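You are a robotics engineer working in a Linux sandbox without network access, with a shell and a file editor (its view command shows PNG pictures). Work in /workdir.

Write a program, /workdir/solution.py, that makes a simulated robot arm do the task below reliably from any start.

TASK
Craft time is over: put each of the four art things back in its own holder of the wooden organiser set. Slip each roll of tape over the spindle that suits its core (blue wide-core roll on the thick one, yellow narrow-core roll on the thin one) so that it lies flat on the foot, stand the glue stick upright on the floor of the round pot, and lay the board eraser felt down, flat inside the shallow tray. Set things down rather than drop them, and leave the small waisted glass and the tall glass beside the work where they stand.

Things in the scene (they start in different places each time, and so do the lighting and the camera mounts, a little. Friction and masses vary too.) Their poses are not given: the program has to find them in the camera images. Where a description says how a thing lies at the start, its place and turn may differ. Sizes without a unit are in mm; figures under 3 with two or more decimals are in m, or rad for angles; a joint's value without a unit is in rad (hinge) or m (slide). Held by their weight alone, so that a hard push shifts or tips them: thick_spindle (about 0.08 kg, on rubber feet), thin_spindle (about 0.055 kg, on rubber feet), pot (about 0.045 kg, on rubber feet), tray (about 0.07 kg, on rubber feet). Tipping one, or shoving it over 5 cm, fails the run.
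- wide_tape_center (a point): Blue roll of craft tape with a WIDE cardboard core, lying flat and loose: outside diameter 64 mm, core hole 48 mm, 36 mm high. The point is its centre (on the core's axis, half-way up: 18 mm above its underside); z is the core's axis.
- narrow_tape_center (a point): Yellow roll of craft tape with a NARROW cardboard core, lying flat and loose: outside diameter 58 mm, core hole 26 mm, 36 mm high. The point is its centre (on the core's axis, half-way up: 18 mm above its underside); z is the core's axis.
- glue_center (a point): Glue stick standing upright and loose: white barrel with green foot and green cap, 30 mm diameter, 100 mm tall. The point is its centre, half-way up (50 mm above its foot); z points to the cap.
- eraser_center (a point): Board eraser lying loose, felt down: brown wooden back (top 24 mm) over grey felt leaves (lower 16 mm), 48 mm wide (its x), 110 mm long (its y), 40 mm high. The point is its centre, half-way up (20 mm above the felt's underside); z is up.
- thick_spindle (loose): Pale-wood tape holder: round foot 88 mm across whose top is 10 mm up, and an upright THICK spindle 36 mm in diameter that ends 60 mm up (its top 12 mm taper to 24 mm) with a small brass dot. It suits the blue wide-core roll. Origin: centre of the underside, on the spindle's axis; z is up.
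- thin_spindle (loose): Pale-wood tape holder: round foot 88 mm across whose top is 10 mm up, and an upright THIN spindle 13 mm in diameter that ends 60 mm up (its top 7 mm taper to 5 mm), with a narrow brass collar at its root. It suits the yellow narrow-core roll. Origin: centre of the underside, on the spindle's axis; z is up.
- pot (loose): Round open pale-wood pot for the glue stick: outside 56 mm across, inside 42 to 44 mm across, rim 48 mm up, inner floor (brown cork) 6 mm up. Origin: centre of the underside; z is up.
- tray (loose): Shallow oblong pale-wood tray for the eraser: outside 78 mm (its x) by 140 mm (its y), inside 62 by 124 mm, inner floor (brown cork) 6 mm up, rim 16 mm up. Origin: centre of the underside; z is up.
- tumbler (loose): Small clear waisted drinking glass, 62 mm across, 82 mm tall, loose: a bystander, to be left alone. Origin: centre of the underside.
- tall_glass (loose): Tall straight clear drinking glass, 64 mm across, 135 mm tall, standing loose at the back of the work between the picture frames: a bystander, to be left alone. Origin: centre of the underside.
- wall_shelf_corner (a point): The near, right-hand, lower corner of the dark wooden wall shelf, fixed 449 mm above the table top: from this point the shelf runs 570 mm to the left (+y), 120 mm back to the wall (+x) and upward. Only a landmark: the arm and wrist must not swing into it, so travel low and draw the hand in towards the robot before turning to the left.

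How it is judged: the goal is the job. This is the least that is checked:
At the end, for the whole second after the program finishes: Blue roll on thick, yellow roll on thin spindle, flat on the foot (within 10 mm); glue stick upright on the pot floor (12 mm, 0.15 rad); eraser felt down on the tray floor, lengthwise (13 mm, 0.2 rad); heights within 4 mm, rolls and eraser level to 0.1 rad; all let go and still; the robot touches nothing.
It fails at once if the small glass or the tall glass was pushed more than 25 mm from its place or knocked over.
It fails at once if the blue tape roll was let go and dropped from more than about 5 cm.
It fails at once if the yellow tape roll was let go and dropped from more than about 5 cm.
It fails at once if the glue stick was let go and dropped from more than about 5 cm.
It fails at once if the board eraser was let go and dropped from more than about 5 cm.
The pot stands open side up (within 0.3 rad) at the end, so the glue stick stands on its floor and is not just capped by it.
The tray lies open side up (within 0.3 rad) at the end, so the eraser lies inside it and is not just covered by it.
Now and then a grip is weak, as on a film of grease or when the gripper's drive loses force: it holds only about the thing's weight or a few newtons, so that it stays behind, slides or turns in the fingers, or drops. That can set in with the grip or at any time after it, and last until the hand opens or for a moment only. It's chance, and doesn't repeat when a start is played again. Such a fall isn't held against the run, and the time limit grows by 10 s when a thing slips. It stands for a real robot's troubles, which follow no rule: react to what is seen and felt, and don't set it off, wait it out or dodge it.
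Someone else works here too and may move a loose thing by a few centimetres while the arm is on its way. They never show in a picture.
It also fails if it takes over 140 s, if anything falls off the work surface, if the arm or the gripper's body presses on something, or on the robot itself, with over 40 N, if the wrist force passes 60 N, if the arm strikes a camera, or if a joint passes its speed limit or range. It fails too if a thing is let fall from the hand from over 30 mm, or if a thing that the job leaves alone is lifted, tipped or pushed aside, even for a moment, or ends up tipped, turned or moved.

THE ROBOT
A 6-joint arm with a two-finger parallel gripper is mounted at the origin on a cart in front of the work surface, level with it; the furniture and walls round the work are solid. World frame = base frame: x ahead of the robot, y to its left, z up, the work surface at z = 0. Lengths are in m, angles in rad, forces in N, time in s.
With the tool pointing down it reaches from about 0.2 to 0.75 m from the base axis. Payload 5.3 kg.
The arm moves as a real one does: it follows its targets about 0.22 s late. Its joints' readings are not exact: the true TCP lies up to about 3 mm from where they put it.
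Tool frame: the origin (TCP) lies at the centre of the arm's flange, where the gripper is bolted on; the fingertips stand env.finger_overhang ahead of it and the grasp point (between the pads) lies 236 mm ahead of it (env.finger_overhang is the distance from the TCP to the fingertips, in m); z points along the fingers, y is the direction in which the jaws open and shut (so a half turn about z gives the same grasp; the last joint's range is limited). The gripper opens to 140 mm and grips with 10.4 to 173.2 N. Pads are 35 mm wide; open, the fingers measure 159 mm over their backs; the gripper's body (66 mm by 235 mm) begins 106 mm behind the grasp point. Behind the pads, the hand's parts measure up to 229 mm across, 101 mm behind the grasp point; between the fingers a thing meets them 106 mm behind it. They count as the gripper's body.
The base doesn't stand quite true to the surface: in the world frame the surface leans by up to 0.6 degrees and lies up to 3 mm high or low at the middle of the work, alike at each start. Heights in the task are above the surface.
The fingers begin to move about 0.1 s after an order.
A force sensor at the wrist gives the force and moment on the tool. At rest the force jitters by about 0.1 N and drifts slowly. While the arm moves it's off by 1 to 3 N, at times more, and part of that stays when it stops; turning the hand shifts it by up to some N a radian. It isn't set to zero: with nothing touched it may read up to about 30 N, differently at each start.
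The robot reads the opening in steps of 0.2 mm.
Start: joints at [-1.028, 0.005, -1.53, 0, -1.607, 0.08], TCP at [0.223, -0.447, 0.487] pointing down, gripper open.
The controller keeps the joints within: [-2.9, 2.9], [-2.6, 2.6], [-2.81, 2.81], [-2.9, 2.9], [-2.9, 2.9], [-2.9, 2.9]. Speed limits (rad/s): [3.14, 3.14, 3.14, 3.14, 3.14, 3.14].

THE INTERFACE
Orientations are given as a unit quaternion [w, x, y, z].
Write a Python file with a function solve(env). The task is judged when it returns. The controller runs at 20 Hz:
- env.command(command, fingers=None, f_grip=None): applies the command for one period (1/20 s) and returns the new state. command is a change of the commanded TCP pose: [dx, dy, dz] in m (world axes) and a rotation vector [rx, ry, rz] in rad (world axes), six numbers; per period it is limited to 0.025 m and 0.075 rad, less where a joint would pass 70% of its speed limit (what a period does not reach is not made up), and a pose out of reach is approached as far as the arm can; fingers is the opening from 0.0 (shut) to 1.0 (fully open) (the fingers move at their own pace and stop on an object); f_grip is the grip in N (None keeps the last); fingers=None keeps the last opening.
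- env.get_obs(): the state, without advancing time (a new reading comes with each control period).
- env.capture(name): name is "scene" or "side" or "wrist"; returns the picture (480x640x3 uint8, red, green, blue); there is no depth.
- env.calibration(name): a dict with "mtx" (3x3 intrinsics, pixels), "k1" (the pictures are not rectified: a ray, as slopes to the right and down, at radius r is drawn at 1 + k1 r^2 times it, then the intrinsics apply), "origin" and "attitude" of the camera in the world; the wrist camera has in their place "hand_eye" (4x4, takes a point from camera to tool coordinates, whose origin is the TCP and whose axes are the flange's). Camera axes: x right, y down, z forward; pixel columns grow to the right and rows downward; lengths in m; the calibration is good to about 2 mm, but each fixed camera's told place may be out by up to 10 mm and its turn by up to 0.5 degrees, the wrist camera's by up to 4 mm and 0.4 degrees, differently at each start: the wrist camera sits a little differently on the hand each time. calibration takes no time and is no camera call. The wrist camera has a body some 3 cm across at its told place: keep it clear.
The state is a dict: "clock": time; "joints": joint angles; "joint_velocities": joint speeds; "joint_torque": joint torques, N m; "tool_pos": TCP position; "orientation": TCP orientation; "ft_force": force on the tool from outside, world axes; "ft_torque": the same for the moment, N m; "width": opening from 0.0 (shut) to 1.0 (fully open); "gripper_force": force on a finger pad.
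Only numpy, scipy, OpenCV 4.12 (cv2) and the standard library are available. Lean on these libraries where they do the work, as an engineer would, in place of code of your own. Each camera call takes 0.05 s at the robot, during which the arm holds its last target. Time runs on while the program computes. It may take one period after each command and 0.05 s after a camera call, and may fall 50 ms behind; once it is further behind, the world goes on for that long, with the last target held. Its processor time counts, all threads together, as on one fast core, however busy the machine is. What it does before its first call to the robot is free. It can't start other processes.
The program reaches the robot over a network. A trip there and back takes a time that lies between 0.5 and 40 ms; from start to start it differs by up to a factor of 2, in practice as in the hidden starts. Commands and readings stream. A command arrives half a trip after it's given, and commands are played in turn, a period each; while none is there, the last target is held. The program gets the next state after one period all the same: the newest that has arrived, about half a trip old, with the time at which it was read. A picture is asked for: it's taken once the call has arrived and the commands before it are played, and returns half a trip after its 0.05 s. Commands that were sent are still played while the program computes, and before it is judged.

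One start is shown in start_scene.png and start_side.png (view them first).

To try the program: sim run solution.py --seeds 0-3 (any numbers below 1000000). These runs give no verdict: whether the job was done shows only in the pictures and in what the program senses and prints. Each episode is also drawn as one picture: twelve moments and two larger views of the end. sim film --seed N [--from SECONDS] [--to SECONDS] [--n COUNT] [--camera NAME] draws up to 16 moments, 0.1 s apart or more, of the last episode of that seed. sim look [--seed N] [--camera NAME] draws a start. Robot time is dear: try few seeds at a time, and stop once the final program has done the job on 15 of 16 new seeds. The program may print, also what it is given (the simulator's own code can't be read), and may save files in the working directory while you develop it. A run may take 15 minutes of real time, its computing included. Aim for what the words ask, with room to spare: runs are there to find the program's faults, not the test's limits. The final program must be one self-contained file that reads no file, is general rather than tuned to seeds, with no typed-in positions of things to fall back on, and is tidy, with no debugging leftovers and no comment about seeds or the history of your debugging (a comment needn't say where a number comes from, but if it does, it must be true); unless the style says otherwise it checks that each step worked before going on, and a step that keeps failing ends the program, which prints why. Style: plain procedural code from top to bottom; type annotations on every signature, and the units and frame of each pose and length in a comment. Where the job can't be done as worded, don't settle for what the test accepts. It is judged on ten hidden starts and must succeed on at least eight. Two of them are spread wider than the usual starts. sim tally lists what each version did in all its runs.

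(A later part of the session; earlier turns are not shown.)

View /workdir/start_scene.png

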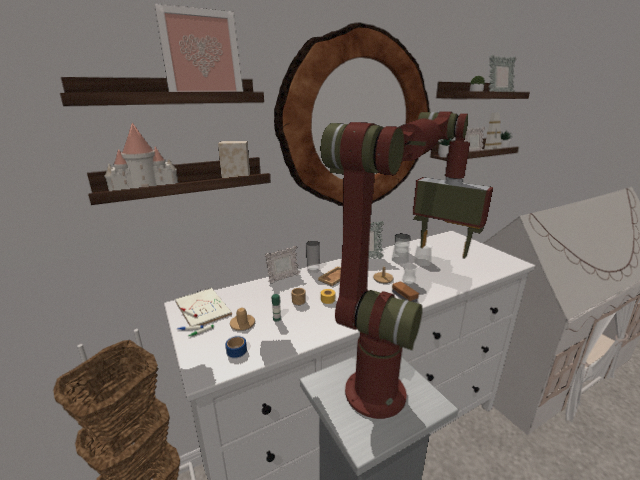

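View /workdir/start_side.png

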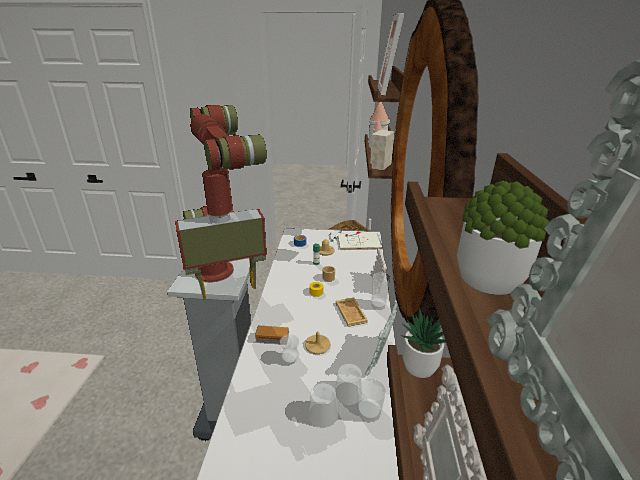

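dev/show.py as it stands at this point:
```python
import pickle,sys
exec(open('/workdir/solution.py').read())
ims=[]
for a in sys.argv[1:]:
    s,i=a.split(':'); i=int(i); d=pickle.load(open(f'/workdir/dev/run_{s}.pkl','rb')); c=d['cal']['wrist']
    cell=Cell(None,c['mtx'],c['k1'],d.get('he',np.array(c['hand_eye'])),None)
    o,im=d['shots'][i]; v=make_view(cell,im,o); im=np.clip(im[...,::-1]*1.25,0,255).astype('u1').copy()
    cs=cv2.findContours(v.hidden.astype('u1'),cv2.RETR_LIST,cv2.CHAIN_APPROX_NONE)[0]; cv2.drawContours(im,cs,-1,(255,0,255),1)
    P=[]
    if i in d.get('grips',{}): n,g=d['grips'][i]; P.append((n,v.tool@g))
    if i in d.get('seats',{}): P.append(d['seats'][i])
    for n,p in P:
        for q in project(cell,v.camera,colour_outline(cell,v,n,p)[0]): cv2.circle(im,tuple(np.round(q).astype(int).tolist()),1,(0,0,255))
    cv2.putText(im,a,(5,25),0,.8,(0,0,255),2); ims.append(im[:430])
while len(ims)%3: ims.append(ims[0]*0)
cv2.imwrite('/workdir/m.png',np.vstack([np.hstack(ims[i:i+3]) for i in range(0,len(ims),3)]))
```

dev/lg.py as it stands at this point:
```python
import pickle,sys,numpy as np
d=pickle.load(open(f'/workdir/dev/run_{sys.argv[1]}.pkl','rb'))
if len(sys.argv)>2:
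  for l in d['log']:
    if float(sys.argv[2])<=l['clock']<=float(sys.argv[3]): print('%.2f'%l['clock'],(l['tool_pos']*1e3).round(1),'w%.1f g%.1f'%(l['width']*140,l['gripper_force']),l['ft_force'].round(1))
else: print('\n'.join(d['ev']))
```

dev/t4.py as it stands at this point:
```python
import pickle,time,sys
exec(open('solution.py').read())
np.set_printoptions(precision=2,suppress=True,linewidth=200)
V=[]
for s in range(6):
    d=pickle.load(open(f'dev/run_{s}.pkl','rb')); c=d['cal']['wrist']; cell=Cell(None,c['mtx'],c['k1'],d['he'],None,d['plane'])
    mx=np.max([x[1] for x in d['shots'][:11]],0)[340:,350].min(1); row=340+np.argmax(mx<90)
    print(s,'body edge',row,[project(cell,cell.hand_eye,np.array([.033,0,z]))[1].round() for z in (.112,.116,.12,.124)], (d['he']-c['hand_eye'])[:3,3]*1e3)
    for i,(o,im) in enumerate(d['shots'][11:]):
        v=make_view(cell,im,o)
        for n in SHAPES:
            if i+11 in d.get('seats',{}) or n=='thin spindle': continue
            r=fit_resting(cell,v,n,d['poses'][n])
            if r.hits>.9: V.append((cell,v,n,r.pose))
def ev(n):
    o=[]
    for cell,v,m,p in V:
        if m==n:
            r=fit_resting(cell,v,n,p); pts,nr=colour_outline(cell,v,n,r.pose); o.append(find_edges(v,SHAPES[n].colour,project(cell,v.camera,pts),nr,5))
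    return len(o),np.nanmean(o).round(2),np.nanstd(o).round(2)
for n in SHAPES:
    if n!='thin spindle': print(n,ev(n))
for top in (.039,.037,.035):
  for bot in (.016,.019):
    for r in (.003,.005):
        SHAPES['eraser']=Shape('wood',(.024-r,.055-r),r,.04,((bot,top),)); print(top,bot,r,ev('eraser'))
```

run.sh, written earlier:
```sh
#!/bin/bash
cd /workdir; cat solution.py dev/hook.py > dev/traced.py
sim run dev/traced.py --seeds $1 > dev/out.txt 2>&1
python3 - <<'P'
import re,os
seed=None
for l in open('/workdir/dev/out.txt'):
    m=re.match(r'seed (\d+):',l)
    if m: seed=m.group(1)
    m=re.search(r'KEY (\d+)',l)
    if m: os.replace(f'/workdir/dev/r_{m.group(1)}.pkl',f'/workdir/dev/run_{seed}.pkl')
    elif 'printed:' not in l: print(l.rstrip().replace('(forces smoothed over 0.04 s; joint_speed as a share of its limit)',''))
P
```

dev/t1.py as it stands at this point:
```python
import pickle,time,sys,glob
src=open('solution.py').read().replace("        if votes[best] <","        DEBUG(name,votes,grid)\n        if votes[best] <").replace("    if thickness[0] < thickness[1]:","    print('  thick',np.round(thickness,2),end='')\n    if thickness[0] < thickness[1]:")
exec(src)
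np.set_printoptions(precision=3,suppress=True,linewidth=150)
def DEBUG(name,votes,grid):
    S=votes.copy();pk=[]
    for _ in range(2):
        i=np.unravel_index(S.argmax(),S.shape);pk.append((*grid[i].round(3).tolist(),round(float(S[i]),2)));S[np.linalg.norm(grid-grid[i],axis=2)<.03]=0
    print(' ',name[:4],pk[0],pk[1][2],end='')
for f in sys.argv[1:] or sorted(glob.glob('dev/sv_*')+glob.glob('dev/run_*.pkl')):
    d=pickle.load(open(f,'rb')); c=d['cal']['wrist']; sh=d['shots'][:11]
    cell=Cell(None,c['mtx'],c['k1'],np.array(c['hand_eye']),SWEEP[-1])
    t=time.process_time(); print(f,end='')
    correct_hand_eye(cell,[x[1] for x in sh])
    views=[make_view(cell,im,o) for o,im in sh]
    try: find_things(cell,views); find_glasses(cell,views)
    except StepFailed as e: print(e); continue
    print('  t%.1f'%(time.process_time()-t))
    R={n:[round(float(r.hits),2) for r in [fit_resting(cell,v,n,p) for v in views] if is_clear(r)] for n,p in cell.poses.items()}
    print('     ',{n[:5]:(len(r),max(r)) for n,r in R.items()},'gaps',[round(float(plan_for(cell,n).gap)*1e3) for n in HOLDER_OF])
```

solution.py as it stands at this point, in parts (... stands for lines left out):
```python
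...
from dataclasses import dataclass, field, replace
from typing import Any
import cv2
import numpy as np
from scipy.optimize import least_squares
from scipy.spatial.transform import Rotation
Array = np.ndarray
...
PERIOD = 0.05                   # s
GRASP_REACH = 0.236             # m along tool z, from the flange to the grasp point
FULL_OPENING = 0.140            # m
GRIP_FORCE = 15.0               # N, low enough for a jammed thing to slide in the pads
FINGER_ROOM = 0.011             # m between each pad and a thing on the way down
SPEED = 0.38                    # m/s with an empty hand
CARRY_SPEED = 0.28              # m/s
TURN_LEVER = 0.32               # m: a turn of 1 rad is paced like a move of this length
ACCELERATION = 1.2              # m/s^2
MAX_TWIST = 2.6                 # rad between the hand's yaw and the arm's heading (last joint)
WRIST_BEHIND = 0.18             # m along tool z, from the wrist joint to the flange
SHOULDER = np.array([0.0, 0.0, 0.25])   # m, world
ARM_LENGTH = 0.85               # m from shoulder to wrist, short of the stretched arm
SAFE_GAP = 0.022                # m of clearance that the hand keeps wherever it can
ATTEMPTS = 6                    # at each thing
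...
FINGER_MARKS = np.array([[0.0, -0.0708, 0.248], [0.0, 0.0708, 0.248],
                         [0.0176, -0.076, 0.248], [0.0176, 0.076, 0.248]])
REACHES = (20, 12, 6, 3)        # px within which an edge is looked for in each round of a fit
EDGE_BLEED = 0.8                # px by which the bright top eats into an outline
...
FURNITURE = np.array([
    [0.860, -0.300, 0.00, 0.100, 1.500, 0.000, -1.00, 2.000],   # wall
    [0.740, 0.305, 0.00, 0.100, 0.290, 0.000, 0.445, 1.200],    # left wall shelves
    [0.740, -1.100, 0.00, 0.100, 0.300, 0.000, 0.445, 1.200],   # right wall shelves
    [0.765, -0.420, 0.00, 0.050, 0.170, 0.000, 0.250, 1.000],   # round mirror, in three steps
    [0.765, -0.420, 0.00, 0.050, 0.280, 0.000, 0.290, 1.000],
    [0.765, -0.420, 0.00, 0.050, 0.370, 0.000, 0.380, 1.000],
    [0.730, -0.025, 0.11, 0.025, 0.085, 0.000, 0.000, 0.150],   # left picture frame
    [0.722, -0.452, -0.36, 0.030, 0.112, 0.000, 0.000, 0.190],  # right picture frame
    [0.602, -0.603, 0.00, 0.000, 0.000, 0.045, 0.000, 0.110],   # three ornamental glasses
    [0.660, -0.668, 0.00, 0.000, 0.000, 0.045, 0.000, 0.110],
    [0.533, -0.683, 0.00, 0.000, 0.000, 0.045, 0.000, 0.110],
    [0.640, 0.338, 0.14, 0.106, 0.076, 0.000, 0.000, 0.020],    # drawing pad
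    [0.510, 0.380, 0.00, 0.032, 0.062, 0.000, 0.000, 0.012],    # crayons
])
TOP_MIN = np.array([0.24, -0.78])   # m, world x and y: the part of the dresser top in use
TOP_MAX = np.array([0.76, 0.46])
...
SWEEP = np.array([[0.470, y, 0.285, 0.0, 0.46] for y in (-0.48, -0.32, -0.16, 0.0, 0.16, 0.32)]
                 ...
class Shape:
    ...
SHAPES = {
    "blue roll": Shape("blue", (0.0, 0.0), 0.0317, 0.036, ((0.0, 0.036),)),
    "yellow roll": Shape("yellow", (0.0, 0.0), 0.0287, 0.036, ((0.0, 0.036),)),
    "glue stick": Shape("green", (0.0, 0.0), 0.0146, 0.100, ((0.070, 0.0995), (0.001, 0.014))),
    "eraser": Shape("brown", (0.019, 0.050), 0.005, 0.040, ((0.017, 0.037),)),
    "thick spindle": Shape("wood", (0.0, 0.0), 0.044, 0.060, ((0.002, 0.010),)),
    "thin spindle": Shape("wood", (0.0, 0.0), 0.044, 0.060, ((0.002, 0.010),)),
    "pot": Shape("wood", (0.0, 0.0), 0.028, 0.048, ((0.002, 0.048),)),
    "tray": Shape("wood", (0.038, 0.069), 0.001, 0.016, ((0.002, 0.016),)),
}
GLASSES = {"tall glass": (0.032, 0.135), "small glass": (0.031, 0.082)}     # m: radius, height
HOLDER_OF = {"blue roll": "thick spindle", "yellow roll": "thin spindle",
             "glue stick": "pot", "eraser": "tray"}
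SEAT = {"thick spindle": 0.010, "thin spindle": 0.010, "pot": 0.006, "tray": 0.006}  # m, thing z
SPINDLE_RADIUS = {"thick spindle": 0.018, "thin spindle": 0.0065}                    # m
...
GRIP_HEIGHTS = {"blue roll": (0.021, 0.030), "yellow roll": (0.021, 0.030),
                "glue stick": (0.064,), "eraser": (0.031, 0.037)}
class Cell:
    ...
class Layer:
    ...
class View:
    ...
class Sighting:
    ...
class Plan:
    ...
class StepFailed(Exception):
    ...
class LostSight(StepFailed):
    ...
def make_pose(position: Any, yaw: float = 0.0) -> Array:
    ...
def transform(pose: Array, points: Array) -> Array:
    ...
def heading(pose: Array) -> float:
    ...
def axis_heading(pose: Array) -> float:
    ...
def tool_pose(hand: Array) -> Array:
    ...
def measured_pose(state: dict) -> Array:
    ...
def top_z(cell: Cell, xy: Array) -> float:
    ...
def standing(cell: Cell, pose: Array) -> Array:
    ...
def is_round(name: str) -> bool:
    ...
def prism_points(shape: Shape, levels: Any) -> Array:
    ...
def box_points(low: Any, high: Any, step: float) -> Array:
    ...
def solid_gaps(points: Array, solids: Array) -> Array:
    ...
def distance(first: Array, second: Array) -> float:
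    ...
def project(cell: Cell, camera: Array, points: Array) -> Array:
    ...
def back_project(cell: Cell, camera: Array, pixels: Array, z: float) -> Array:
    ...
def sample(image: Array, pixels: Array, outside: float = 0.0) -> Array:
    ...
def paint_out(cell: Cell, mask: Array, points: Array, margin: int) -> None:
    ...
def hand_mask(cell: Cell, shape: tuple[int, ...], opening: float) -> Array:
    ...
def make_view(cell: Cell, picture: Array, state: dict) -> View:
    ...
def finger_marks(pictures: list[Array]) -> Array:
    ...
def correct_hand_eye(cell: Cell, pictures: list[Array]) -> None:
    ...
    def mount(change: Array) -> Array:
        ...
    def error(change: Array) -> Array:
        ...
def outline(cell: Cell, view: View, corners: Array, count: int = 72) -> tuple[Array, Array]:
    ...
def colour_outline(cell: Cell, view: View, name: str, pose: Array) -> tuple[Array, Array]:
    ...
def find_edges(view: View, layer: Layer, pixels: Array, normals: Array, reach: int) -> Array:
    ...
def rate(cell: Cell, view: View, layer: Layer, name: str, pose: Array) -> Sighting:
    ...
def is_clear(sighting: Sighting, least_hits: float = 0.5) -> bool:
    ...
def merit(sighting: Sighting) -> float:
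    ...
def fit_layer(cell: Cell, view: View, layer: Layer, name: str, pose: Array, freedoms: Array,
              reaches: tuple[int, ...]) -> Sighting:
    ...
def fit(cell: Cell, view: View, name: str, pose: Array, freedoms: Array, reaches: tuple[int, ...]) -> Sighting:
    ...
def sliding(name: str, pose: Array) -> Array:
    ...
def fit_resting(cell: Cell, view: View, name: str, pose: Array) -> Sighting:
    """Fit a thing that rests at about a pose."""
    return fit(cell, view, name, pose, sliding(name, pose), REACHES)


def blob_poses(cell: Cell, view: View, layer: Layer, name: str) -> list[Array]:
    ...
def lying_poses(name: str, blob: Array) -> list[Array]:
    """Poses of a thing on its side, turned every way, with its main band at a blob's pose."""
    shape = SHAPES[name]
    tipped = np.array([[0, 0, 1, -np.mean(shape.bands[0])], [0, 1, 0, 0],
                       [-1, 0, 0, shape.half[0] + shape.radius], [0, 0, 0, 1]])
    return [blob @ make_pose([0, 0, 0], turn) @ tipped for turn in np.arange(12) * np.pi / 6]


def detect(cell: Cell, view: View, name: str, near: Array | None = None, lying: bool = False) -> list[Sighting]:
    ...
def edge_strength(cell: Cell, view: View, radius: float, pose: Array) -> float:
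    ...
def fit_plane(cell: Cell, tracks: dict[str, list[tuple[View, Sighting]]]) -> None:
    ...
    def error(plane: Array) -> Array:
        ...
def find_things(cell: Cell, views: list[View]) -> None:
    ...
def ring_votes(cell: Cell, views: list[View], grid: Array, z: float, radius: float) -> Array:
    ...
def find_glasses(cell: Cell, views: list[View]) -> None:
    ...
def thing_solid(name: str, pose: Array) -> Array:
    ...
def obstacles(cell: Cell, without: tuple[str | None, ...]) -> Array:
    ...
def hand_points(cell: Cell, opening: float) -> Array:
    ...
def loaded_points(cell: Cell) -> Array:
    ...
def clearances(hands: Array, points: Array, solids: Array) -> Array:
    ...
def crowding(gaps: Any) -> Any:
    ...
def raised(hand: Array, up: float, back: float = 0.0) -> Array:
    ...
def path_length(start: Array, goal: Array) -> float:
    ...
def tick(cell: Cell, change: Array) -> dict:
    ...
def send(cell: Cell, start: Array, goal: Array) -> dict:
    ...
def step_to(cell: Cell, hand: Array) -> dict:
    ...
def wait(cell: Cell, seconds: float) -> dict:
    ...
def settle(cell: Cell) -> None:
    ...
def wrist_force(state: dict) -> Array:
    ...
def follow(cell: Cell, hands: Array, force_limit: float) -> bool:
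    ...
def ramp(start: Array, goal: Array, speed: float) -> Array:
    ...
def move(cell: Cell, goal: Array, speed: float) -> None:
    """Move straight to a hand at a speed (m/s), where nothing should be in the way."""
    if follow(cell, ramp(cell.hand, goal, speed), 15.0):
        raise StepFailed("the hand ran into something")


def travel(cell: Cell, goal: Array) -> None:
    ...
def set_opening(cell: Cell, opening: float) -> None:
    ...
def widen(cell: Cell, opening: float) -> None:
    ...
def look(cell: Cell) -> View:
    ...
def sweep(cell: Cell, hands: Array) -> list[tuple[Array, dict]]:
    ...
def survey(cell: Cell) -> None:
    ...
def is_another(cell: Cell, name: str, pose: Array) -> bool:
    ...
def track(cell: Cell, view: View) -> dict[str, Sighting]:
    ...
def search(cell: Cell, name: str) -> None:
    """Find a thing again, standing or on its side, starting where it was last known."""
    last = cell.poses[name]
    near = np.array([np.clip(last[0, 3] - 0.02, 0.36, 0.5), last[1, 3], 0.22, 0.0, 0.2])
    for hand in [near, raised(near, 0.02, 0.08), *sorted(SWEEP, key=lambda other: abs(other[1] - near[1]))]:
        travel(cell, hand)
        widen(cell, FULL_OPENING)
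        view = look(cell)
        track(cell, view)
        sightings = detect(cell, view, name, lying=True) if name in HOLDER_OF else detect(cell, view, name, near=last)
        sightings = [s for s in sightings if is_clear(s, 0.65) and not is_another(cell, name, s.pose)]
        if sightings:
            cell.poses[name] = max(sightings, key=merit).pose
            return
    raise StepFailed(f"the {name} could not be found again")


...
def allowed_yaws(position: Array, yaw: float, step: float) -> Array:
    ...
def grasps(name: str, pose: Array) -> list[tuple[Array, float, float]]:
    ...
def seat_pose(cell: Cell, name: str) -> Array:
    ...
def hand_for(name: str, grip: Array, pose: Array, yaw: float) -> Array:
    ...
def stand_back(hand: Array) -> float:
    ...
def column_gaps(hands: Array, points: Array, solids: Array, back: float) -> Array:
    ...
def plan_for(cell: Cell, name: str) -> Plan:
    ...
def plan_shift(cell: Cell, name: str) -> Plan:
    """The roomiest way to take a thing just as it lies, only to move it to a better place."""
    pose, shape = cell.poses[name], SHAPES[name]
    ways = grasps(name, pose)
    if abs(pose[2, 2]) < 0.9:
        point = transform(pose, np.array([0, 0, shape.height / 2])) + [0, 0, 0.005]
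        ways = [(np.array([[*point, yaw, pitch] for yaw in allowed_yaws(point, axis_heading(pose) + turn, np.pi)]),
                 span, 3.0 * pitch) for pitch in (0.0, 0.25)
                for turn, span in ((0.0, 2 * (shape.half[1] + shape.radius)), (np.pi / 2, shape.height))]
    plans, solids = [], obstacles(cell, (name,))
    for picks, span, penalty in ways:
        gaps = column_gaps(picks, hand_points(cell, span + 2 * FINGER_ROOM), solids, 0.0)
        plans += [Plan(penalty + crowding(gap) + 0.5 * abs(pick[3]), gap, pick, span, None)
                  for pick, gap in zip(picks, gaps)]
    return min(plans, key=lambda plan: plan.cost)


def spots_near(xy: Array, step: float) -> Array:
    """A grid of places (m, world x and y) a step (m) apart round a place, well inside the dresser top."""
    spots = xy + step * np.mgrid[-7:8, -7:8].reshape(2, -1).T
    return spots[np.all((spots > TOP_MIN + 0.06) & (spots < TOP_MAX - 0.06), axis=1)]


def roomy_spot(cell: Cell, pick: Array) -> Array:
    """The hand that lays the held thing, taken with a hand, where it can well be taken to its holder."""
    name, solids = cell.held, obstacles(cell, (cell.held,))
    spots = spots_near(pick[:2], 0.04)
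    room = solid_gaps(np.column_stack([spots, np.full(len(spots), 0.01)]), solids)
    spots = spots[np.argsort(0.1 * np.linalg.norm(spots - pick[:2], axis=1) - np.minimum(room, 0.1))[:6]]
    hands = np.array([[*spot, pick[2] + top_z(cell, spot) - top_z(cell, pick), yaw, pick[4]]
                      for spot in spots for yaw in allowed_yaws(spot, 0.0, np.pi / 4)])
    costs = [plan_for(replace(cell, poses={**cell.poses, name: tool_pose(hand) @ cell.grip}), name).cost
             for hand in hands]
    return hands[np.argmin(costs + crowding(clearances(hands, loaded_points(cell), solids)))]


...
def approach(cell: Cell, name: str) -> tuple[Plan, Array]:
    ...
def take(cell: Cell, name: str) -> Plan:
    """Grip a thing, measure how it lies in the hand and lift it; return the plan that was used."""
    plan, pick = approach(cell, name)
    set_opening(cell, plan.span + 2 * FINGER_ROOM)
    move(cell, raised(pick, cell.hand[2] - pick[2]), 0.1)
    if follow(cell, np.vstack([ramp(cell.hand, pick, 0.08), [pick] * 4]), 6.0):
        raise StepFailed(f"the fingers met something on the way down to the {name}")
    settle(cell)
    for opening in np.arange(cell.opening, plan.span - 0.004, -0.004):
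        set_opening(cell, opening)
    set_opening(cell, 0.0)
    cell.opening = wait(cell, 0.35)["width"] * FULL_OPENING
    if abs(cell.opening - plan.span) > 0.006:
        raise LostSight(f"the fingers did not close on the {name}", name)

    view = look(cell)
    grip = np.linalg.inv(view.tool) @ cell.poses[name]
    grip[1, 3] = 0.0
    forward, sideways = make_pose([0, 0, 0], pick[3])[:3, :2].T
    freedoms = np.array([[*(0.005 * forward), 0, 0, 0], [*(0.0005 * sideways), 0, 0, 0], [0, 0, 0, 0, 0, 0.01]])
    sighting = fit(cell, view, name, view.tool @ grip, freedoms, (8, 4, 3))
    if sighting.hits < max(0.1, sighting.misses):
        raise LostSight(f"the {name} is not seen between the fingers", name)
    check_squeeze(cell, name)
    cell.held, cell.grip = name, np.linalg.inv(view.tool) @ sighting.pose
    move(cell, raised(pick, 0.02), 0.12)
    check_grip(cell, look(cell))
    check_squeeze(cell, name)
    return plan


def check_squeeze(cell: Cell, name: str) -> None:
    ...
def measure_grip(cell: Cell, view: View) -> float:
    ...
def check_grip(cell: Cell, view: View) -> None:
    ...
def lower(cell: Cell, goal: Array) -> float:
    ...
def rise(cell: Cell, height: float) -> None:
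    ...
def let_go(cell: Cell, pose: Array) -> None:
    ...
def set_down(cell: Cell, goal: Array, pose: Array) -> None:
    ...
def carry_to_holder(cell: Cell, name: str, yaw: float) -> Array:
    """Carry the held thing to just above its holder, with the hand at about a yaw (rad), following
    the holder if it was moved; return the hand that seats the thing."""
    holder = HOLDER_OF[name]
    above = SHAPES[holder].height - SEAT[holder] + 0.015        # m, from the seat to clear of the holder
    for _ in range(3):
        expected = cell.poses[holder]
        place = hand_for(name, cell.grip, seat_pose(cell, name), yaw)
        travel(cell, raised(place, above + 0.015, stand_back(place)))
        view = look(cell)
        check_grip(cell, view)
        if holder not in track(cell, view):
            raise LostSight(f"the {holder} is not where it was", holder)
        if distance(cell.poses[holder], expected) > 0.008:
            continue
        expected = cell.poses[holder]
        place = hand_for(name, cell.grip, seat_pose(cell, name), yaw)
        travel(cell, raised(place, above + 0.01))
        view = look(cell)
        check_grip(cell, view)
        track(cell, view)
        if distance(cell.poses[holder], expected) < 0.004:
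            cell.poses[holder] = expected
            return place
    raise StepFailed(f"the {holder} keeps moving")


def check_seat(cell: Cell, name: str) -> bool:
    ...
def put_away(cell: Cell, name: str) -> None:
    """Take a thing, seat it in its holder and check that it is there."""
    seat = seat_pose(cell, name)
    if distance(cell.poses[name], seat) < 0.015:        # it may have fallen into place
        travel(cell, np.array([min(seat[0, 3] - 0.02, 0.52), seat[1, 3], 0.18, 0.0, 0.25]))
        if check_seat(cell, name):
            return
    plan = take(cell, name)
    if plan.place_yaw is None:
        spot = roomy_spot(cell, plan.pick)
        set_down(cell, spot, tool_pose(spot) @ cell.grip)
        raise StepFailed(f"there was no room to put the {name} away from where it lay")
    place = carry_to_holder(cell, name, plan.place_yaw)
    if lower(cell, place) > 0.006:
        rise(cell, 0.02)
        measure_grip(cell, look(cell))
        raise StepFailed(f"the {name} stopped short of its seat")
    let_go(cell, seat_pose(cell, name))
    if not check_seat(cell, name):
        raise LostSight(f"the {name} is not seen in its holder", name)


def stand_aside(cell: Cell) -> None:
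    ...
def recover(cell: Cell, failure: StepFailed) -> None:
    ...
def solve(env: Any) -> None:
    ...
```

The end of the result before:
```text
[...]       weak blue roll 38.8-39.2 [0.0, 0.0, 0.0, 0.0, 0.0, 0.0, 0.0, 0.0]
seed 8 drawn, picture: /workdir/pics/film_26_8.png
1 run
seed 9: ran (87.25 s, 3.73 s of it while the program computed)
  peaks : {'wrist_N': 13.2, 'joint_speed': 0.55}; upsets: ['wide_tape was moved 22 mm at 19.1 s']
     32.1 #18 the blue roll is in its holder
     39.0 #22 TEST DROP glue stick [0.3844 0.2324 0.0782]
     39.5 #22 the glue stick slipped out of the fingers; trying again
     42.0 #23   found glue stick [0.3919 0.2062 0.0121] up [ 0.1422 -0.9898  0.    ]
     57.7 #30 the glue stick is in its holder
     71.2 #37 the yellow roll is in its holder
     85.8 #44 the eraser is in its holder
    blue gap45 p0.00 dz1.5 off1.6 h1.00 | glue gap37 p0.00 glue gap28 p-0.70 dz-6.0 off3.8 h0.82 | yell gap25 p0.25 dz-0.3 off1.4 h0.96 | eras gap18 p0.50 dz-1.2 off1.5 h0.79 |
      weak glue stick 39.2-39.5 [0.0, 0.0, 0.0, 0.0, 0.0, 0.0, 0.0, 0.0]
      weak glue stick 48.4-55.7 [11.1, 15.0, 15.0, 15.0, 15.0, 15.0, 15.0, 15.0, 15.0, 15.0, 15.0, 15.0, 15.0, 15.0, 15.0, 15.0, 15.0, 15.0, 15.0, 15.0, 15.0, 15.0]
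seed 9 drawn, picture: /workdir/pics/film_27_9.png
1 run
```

```bash
cd /workdir; cat > dev/pl.py <<'E'
import pickle,glob,re,numpy as np
A=[];b=[];dz=[]
for f in sorted(glob.glob('dev/run_*.pkl')):
    d=pickle.load(open(f,'rb'))
    if 'plane' not in d: continue
    p=None
    for e in d['ev']:
        m=re.search(r'plan .*pick=array\(\[([^\]]*)',e)
        if m: p=np.array(eval('['+m.group(1)+']'))
        m=re.search(r'lower (\S+)',e)
        if m: z=float(m.group(1))
        m=re.search(r'seated .* True \[([^\]]*)',e)
        if m and z>-.0055 and p[4]>=0:
            q=np.array(m.group(1).split(),float)/1e3; D=q[:2]-p[:2]; A.append([1,*D]); b.append(z+d['plane'][1:]@D); dz.append(z)
A=np.array(A);b=np.array(b);x=np.linalg.lstsq(A,b,rcond=None)[0];print(len(b),x,'resid',np.std(b-A@x),'now',np.std(dz),'flat',np.std(b))
E
python3 dev/pl.py
python3 - <<'E'
exec(open('dev/ed.py').read())
rep('''    if follow(cell, ramp(cell.hand, goal, speed), 15.0):''','''    wrists = [transform(tool_pose(hand), np.array([0, 0, -WRIST_BEHIND])) for hand in np.linspace(cell.hand, goal, 7)]
    speed = min(speed, 1.2 * np.linalg.norm(np.array(wrists)[:, :2], axis=1).min())     # spares the base joint
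    if follow(cell, ramp(cell.hand, goal, speed), 15.0):''')
rep('''    if lower(cell, place) > 0.006:''','''    holder = HOLDER_OF[name]
    if lower(cell, place) > min(0.012, 0.65 * (SHAPES[holder].height - SEAT[holder])):''')
save()
E
cat >> dev/drop.py <<'E'
_pf=plan_for; _shifted=[]
def plan_for(c,n):
    p=_pf(c,n)
    if abs(c.poses[n][2,2])<.9 and not _shifted and c.held is None: p.gap=-1
    return p
_wrap('roomy_spot',lambda r,c,p:(_shifted.append(1),print('roomy',r)))
E
dev/run.sh 10 "['glue stick']"
```

```text
37 [ 0.00033429  0.00719253 -0.00247928] resid 0.0004027105679516104 now 0.0009079987064087856 flat 0.001217542899905082
seed 10: ran (104.09 s, 8.12 s of it while the program computed)
  peaks : {'wrist_N': 10.24, 'joint_speed': 0.46}
     31.5 #17 the blue roll is in its holder
     45.2 #24 the yellow roll is in its holder
     58.5 #31 the eraser is in its holder
     66.2 #36 TEST DROP glue stick [ 0.5783 -0.1857  0.0769]
     66.7 #36 the glue stick slipped out of the fingers; trying again
     71.8 #39   found glue stick [ 0.5805 -0.1932 -0.0002] up [0. 0. 1.]
     73.8 #40 the glue stick is not where it was; trying again
     79.2 #43   found glue stick [ 0.5803 -0.1932 -0.0002] up [0. 0. 1.]
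     81.2 #44 the glue stick is not where it was; trying again
     86.3 #47   found glue stick [ 0.5803 -0.1933 -0.0002] up [0. 0. 1.]
     88.3 #48 the glue stick is not where it was; trying again
     93.5 #51   found glue stick [ 0.5803 -0.1932 -0.0002] up [0. 0. 1.]
     95.6 #52 the glue stick is not where it was; trying again
    100.6 #55   found glue stick [ 0.5803 -0.1934 -0.0002] up [0. 0. 1.]
    102.6 #56 giving up: the glue stick is not where it was
    blue gap17 p0.25 dz0.6 off0.8 h1.00 | yell gap23 p0.25 dz0.2 off1.3 h1.00 | eras gap36 p0.00 dz0.2 off1.7 h1.00 | glue gap24 p0.50
      weak glue stick 66.3-66.7 [0.0, 0.0, 0.0, 0.0, 0.0, 0.0, 0.0, 0.0]
seed 10 drawn, picture: /workdir/pics/film_28_10.png
1 run
```

```bash
cd /workdir; python3 dev/show.py 10:36 10:37 10:38 10:39 10:40 10:41;  python3 dev/lg.py 10 | sed -n '1p;28,42p' | cut -c1-400
```

View /workdir/m.png

```text
 15.4 #10 survey [-0.0031  0.004  -0.0029] [array([ 0.6387, -0.0663]), array([ 0.4237, -0.5437])] {'blue roll': array([ 0.38 , -0.276]), 'yellow roll': array([0.557, 0.007]), 'glue stick': array([ 0.521, -0.31 ]), 'eraser': array([0.397, 0.307]), 'thick spindle': array([ 0.632, -0.324]), 'thin spindle': array([0.463, 0.076]), 'pot': array([ 0.659, -0.186]), 'tray': array([ 0.545, -0.144])}
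 54.5 #29 grip eraser [ -0.7  -0.  267.5] [ 476.  -151.9   46.6] h0.68 g0.00 m0.01 w109.7
 54.5 #29 track {'thin spindle': '[459.7  77.6  -1.4] h0.51 g0.00 m0.00', 'tray': '[ 543.7 -144.    -0.4] h1.00 g0.00 m0.00'}
 55.5 #30 grip eraser [ -0.7  -0.  267.5] [ 543.7 -144.2   40.8] h0.68 g0.03 m0.00 w109.7
 55.5 #30 track {'thick spindle': '[ 631.8 -325.3    0.4] h0.43 g0.00 m0.00', 'pot': '[ 656.7 -186.     0.1] h1.00 g0.00 m0.00', 'tray': '[ 543.2 -144.1   -0.4] h0.50 g0.00 m0.00'}
 57.3 #30 lower 0.00016000000000000042
 58.5 #31 track {'thick spindle': '[ 631.8 -325.4    0.4] h0.51 g0.00 m0.00', 'thin spindle': '[458.5  77.2  -1.4] h0.44 g0.00 m0.00', 'pot': '[ 656.5 -186.2    0.1] h1.00 g0.00 m0.00', 'tray': '[ 543.  -144.5   -0.4] h0.93 g0.00 m0.00'}
 58.5 #31 seated eraser True [ 544.6 -143.8    5.6] h1.00 g0.00 m0.00 0.0017326858644755797
 60.3 #32 track {'glue stick': '[ 521.6 -309.4   -0.1] h1.00 g0.00 m0.00', 'thick spindle': '[ 631.3 -325.     0.5] h0.89 g0.00 m0.11', 'pot': '[ 657.1 -185.5    0.1] h1.00 g0.00 m0.00', 'tray': '[ 542.5 -144.8   -0.4] h0.90 g0.00 m0.00'}
 61.1 #33 track {'glue stick': '[ 521.4 -309.5   -0.1] h1.00 g0.00 m0.00', 'thick spindle': '[ 631.5 -325.     0.4] h0.89 g0.00 m0.11', 'pot': '[ 656.9 -185.4    0.1] h1.00 g0.00 m0.00', 'tray': '[ 542.3 -145.1   -0.5] h0.86 g0.11 m0.00'}
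 61.1 #33 plan glue stick Plan(cost=np.float64(1.5546807606849107), gap=np.float32(0.024382591), pick=array([ 0.5215, -0.3079,  0.0678,  0.0201,  0.5   ]), span=np.float64(0.0292), place_yaw=np.float64(0.0))
 64.3 #35 grip glue stick [-33.1  -0.4 295.8] [ 520.7 -309.3   18.5] h0.43 g0.00 m0.00 w29.3
 65.9 #36 grip glue stick [-33.1  -0.4 295.8] [ 551.7 -186.1   79.1] h0.44 g0.00 m0.00 w29.3
 65.9 #36 track {'thick spindle': '[ 632.4 -325.9    0.5] h0.76 g0.06 m0.18', 'pot': '[ 657.6 -186.6    0.1] h1.00 g0.00 m0.00', 'tray': '[ 543.3 -144.8   -0.5] h0.49 g0.00 m0.00'}
 69.3 #37 track {'thick spindle': '[ 632.9 -323.9    0.4] h0.89 g0.00 m0.11', 'thin spindle': '[460.5  77.5  -1.4] h0.79 g0.18 m0.03', 'pot': '[ 657.9 -185.1    0.1] h1.00 g0.00 m0.00', 'tray': '[ 543.6 -143.7   -0.5] h0.86 g0.00 m0.14'}
 70.5 #38 track {'thick spindle': '[ 633.7 -323.1    0.4] h0.64 g0.00 m0.10', 'thin spindle': '[461.   78.1  -1.5] h0.81 g0.17 m0.03', 'pot': '[ 659.5 -184.1    0.1] h0.46 g0.00 m0.00', 'tray': '[ 543.9 -143.1   -0.5] h0.90 g0.00 m0.10'}
```

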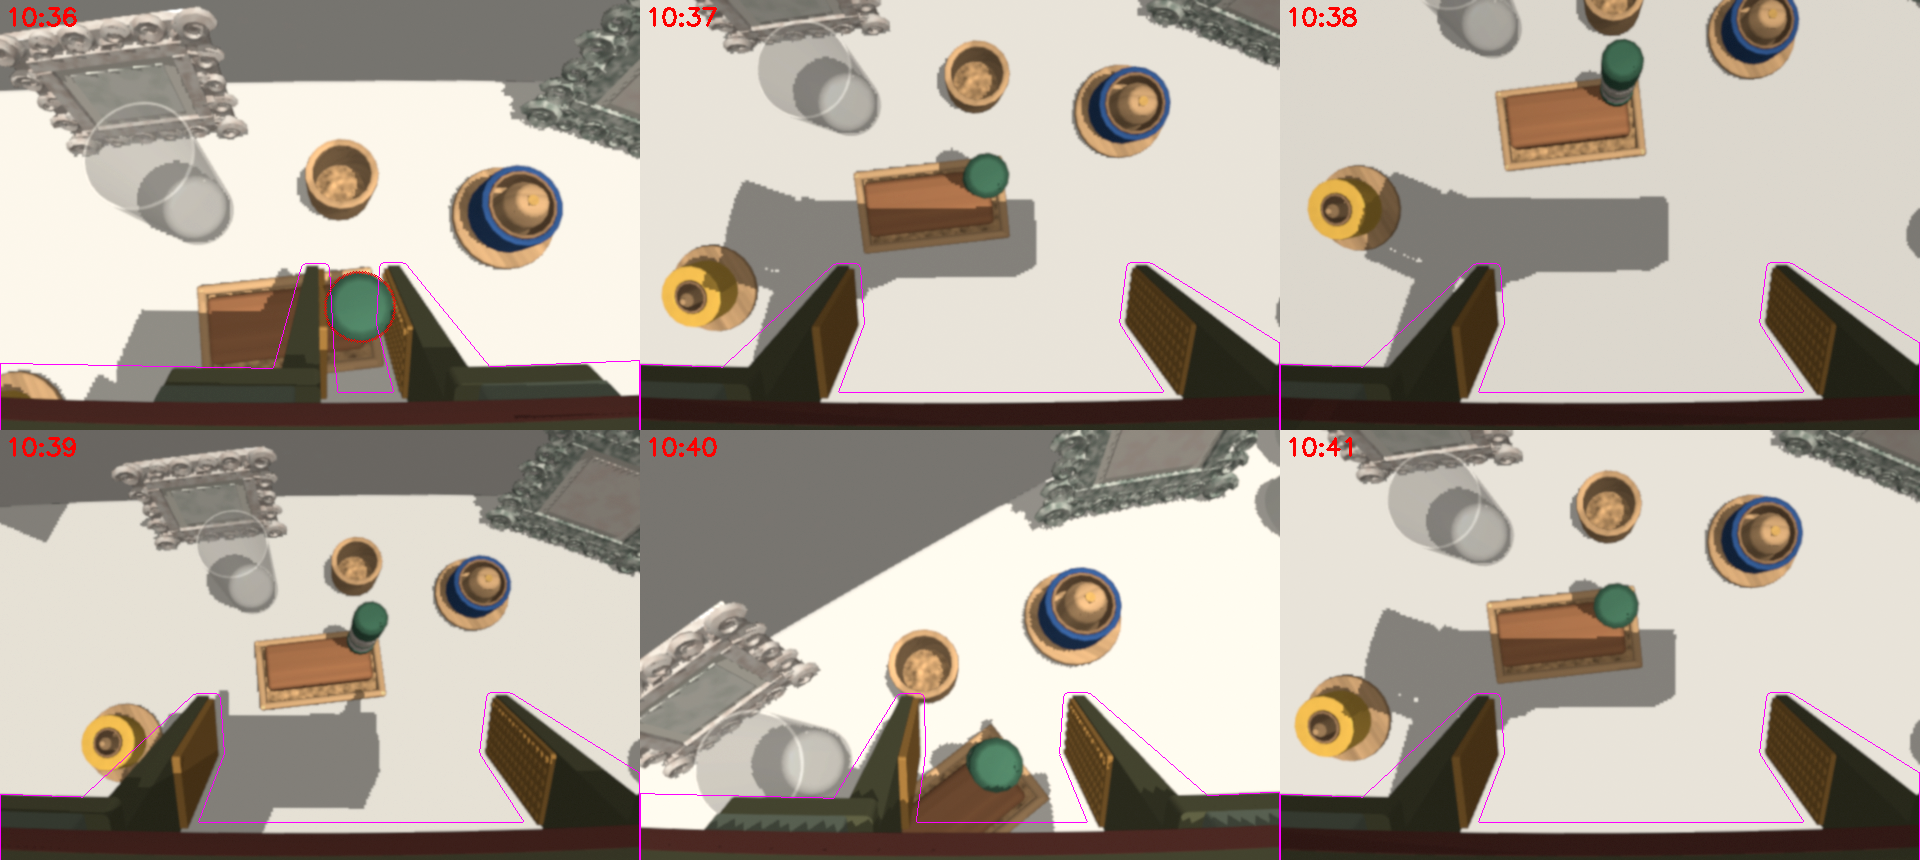

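```bash
cd /workdir; python3 - <<'E'
exec(open('dev/ed.py').read())
fn('sliding','''
def is_perched(cell: Cell, name: str, pose: Array) -> bool:
    """Whether a thing at a pose is higher than the dresser top and the holders' seats."""
    corners = transform(pose, prism_points(SHAPES[name], (0, SHAPES[name].height)))
    return corners[:, 2].min() > top_z(cell, pose[:2, 3]) + 0.012


def sliding(name: str, pose: Array, perched: bool = False) -> Array:
    """The freedoms (m and rad, world axes) of a thing that may have slid and turned where it rests.
    Its height is one of them only if it is perched on something."""
    turns = not is_round(name) or abs(pose[2, 2]) < 0.9
    return np.diag([0.03, 0.03, 0.03, 0, 0, 0.5])[[True, True, perched, False, False, turns]]
''')
rep("    return fit(cell, view, name, pose, sliding(name, pose), REACHES)","    return fit(cell, view, name, pose, sliding(name, pose, is_perched(cell, name, pose)), REACHES)")
rep('''        sightings = [s for s in sightings if is_clear(s, 0.65) and not is_another(cell, name, s.pose)]
''','''        best = max(sightings, key=merit, default=None)
        if best is not None and best.misses > 0.1:
            higher = fit(cell, view, name, best.pose, sliding(name, best.pose, perched=True), REACHES)
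            if is_perched(cell, name, higher.pose) and higher.misses < 0.5 * best.misses:
                sightings.append(higher)
        sightings = [s for s in sightings if is_clear(s, 0.65) and not is_another(cell, name, s.pose)]
''')
save()
E
dev/run.sh 10 "['glue stick']"; dev/run.sh 8 "['glue stick']"
```

```text
seed 10: ran (81.98 s, 3.32 s of it while the program computed)
  peaks : {'wrist_N': 10.23, 'joint_speed': 0.36}
     31.1 #17 the blue roll is in its holder
     44.8 #24 the yellow roll is in its holder
     58.0 #31 the eraser is in its holder
     65.8 #36 TEST DROP glue stick [ 0.5783 -0.1857  0.0769]
     66.3 #36 the glue stick slipped out of the fingers; trying again
     68.9 #37   found glue stick [ 0.5668 -0.1867  0.0463] up [0. 0. 1.]
     80.5 #44 the glue stick is in its holder
    blue gap17 p0.25 dz0.6 off0.9 h1.00 | yell gap23 p0.25 dz0.2 off1.2 h1.00 | eras gap36 p0.00 dz0.2 off1.8 h1.00 | glue gap24 p0.50 glue gap24 p0.50 dz2.4 off2.2 h1.00 |
      weak glue stick 65.9-66.3 [0.0, 0.0, 0.0, 0.0, 0.0, 0.0, 0.0, 0.0]
seed 10 drawn, picture: /workdir/pics/film_29_10.png
1 run
seed 8: ran (97.69 s, 3.96 s of it while the program computed)
  peaks : {'wrist_N': 10.82, 'joint_speed': 0.36}; upsets: ['wide_tape was moved 16 mm at 19.4 s']
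     31.4 #17 the yellow roll is in its holder
     37.0 #20 the grip on the blue roll is weak; trying again
     50.7 #27 the blue roll is in its holder
     58.4 #31 TEST DROP glue stick [0.4143 0.2573 0.0284]
     58.9 #31 the glue stick slipped out of the fingers; trying again
     61.9 #32   found glue stick [0.4033 0.2531 0.0116] up [ 0.1161 -0.9932  0.    ]
     66.4 #35 the glue stick is not seen between the fingers; trying again
     69.2 #36   found glue stick [0.4047 0.2541 0.0116] up [ 0.1027 -0.9947  0.    ]
     73.8 #39 the glue stick is not seen between the fingers; trying again
     76.6 #40   found glue stick [0.4044 0.2553 0.0116] up [ 0.1042 -0.9946  0.    ]
     81.2 #43 the glue stick is not seen between the fingers; trying again
     84.1 #44   found glue stick [0.4042 0.2566 0.0116] up [ 0.1048 -0.9945  0.    ]
     88.7 #47 the glue stick is not seen between the fingers; trying again
     91.5 #48   found glue stick [0.404  0.2578 0.0116] up [ 0.1044 -0.9945  0.    ]
     96.2 #51 giving up: the glue stick is not seen between the fingers
    yell gap31 p0.00 dz-0.3 off1.5 h1.00 | blue gap20 p0.00 blue gap20 p0.00 dz-0.3 off1.8 h1.00 | glue gap50 p0.00 glue gap50 p0.00 glue gap50 p0.00 glue gap50 p0.00 glue gap50 p0.00 glue gap50 p0.00
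      weak blue roll 42.7-49.0 [8.3, 4.4, 15.0, 15.0, 15.0, 15.0, 15.0, 15.0, 15.0, 15.0, 15.0, 15.0, 15.0, 15.0, 15.0, 15.0, 15.0, 15.0, 15.0, 15.0]
      weak glue stick 58.5-58.9 [0.0, 0.0, 0.0, 0.0, 0.0, 0.0, 0.0, 0.0]
seed 8 drawn, picture: /workdir/pics/film_30_8.png
1 run
```

```bash
cd /workdir; python3 dev/show.py 8:33 8:34 8:35; python3 dev/lg.py 8 | grep -A3 -E "^ 6[2-6]" | cut -c1-300; cat > dev/t4.py <<'E'
import pickle,time,sys
exec(open('solution.py').read())
np.set_printoptions(precision=1,suppress=True,linewidth=200)
d=pickle.load(open(f'dev/run_8.pkl','rb')); c=d['cal']['wrist']; cell=Cell(None,c['mtx'],c['k1'],d['he'],None,d['plane'])
o,im=d['shots'][34]; v=make_view(cell,im,o)
r=max(detect(cell,v,'glue stick',lying=True),key=merit); print(r)
o,im=d['shots'][35]; v=make_view(cell,im,o); pts,n=colour_outline(cell,v,'glue stick',r.pose); px=project(cell,v.camera,pts)
for L in v.layers['green']: print(find_edges(v,L,px,n,8)[::2], rate(cell,v,L,'glue stick',r.pose).hits)
im=cv2.resize(np.clip(im[...,::-1]*1.7,0,255).astype('u1'),None,fx=3,fy=3,interpolation=cv2.INTER_CUBIC)
for q in px: cv2.circle(im,tuple(np.round(q*3+1).astype(int).tolist()),1,(0,0,255))
m=cv2.imread('m.png'); cv2.imwrite('m.png',np.hstack([m[:,:1280],im[780:1210,800:1400]]))
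E
python3 dev/t4.py
```

View /workdir/m.png

```text
 63.3 #33 track {'glue stick': '[404.2 253.   11.6] h1.00 g0.00 m0.00'}
 64.2 #34 track {'glue stick': '[403.7 252.6  11.6] h0.95 g0.00 m0.05'}
 64.2 #34 plan glue stick Plan(cost=np.float64(0.05819066625755165), gap=np.float32(0.05), pick=array([0.4091, 0.2035, 0.0166, 0.1164, 0.    ]), span=0.1, place_yaw=None)
 69.2 #36 track {'glue stick': '[404.7 254.1  11.6] h0.92 g0.00 m0.08', 'tray': '[585.3  72.   -3. ] h0.71 g0.00 m0.00'}
 70.8 #37 track {'glue stick': '[404.  254.   11.6] h0.99 g0.00 m0.01'}
 71.7 #38 track {'glue stick': '[403.8 254.   11.6] h0.98 g0.00 m0.02'}
Sighting(pose=array([[ 0. ,  0.9,  0.3,  0.4],
       [ 0. ,  0.3, -0.9,  0.2],
       [-1. ,  0. ,  0. ,  0. ],
       [ 0. ,  0. ,  0. ,  1. ]]), hits=np.float64(0.3711340206185567), merged=np.float64(0.20618556701030927), misses=np.float64(0.422680412371134), vividness=np.float32(0.1679589))
[nan nan nan nan nan nan nan nan nan nan nan 8.9 6.  3.9 2.6 1.2 0.7 0.9 nan nan nan nan nan nan nan nan nan nan nan nan nan nan nan nan nan nan nan nan nan nan nan nan nan nan nan nan nan nan nan] 0.07216494845360824
[nan nan nan nan nan nan nan nan nan nan nan 8.9 6.  3.6 2.6 1.2 0.7 0.8 nan nan nan nan nan nan nan nan nan nan nan nan nan nan nan nan nan nan nan nan nan nan nan nan nan nan nan nan nan nan nan] 0.061855670103092786
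[nan nan nan nan nan nan nan nan nan nan nan 8.9 6.  3.9 2.6 1.2 0.7 0.9 nan nan nan nan nan nan nan nan nan nan nan nan nan nan nan nan nan nan nan nan nan nan nan nan nan nan nan nan nan nan nan] 0.07216494845360824
[ nan  nan  nan  nan  nan  nan  nan  nan  nan 11.  10.5  8.5  5.7  3.6  2.4  0.8  0.5  0.5  nan  nan  nan  nan  nan  nan  nan  nan  nan  nan  nan  nan  nan  nan  nan  nan  nan  nan  nan  nan  nan
  nan  nan  nan  nan  nan  nan  nan  nan  nan  nan] 0.061855670103092786
```

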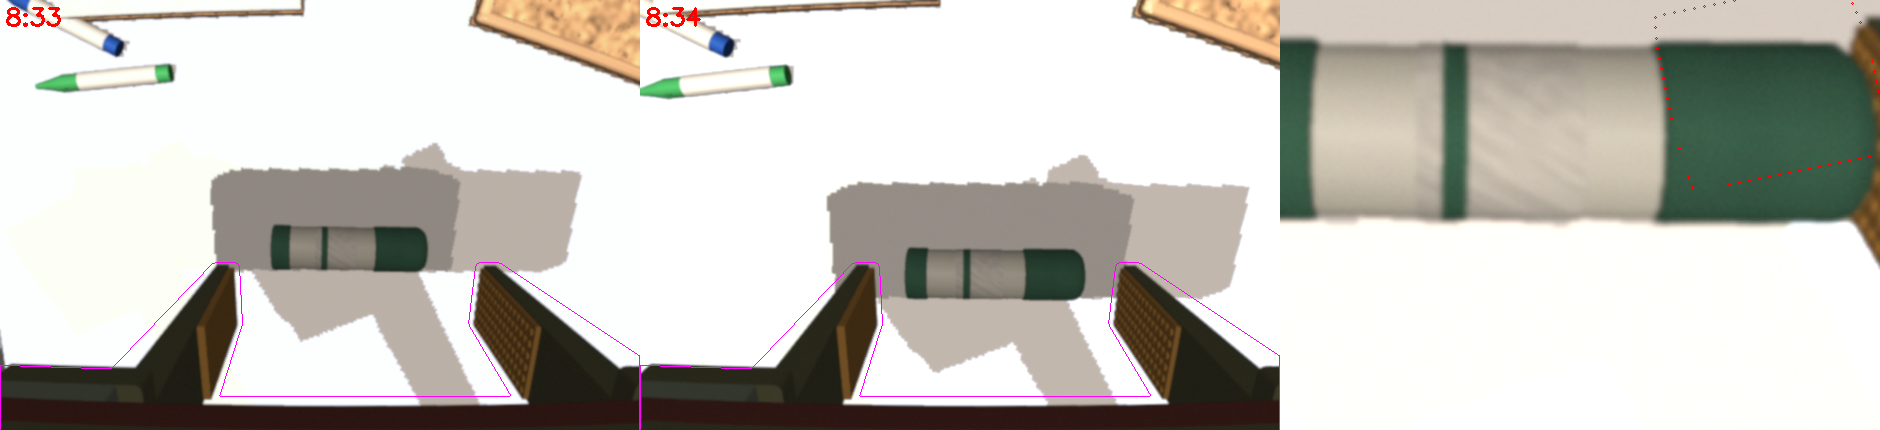

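```bash
cd /workdir; python3 - <<'E'
exec(open('dev/ed.py').read())
rep("    grip[1, 3] = 0.0\n","    grip[1, 3] = -grip[1, 2] * SHAPES[name].height / 2          # the pads have centred it\n")
rep("np.arange(12) * np.pi / 6]","np.arange(24) * np.pi / 12]")
rep("span, 3.0 * pitch) for pitch","span, 3.0 * pitch + 30.0 * span) for pitch")
save()
E
dev/run.sh 8 "['glue stick']"
```

```text
seed 8: ran (99.39 s, 3.6 s of it while the program computed)
  peaks : {'wrist_N': 10.27, 'joint_speed': 0.36}; upsets: ['wide_tape was moved 16 mm at 19.7 s']
     31.6 #17 the yellow roll is in its holder
     45.4 #24 the blue roll is in its holder
     53.1 #28 TEST DROP glue stick [0.4143 0.2573 0.0284]
     53.6 #28 the glue stick slipped out of the fingers; trying again
     56.6 #29   found glue stick [0.4045 0.2533 0.0116] up [ 0.1002 -0.995   0.    ]
     62.8 #33 the grip on the glue stick is weak; trying again
     84.4 #40 the glue stick is in its holder
     97.9 #47 the eraser is in its holder
    yell gap31 p0.00 dz-0.3 off1.5 h1.00 | blue gap20 p0.00 dz0.6 off1.6 h1.00 | glue gap50 p0.00 glue gap50 p0.00 dz-6.0 glue gap42 p0.00 dz-6.0 off1.7 h1.00 | eras gap26 p0.25 dz4.1 off2.4 h0.94 |
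      weak glue stick 53.2-53.6 [0.0, 0.0, 0.0, 0.0, 0.0, 0.0, 0.0, 0.0]
      weak glue stick 62.4-67.8 [8.9, 8.6, 8.5, 8.5, 8.5, 8.5, 8.5, 8.5, 8.5, 8.5, 8.5, 8.5, 8.5, 8.5, 8.5, 8.5, 8.5, 8.5, 8.5]
seed 8 drawn, picture: /workdir/pics/film_31_8.png
1 run
```

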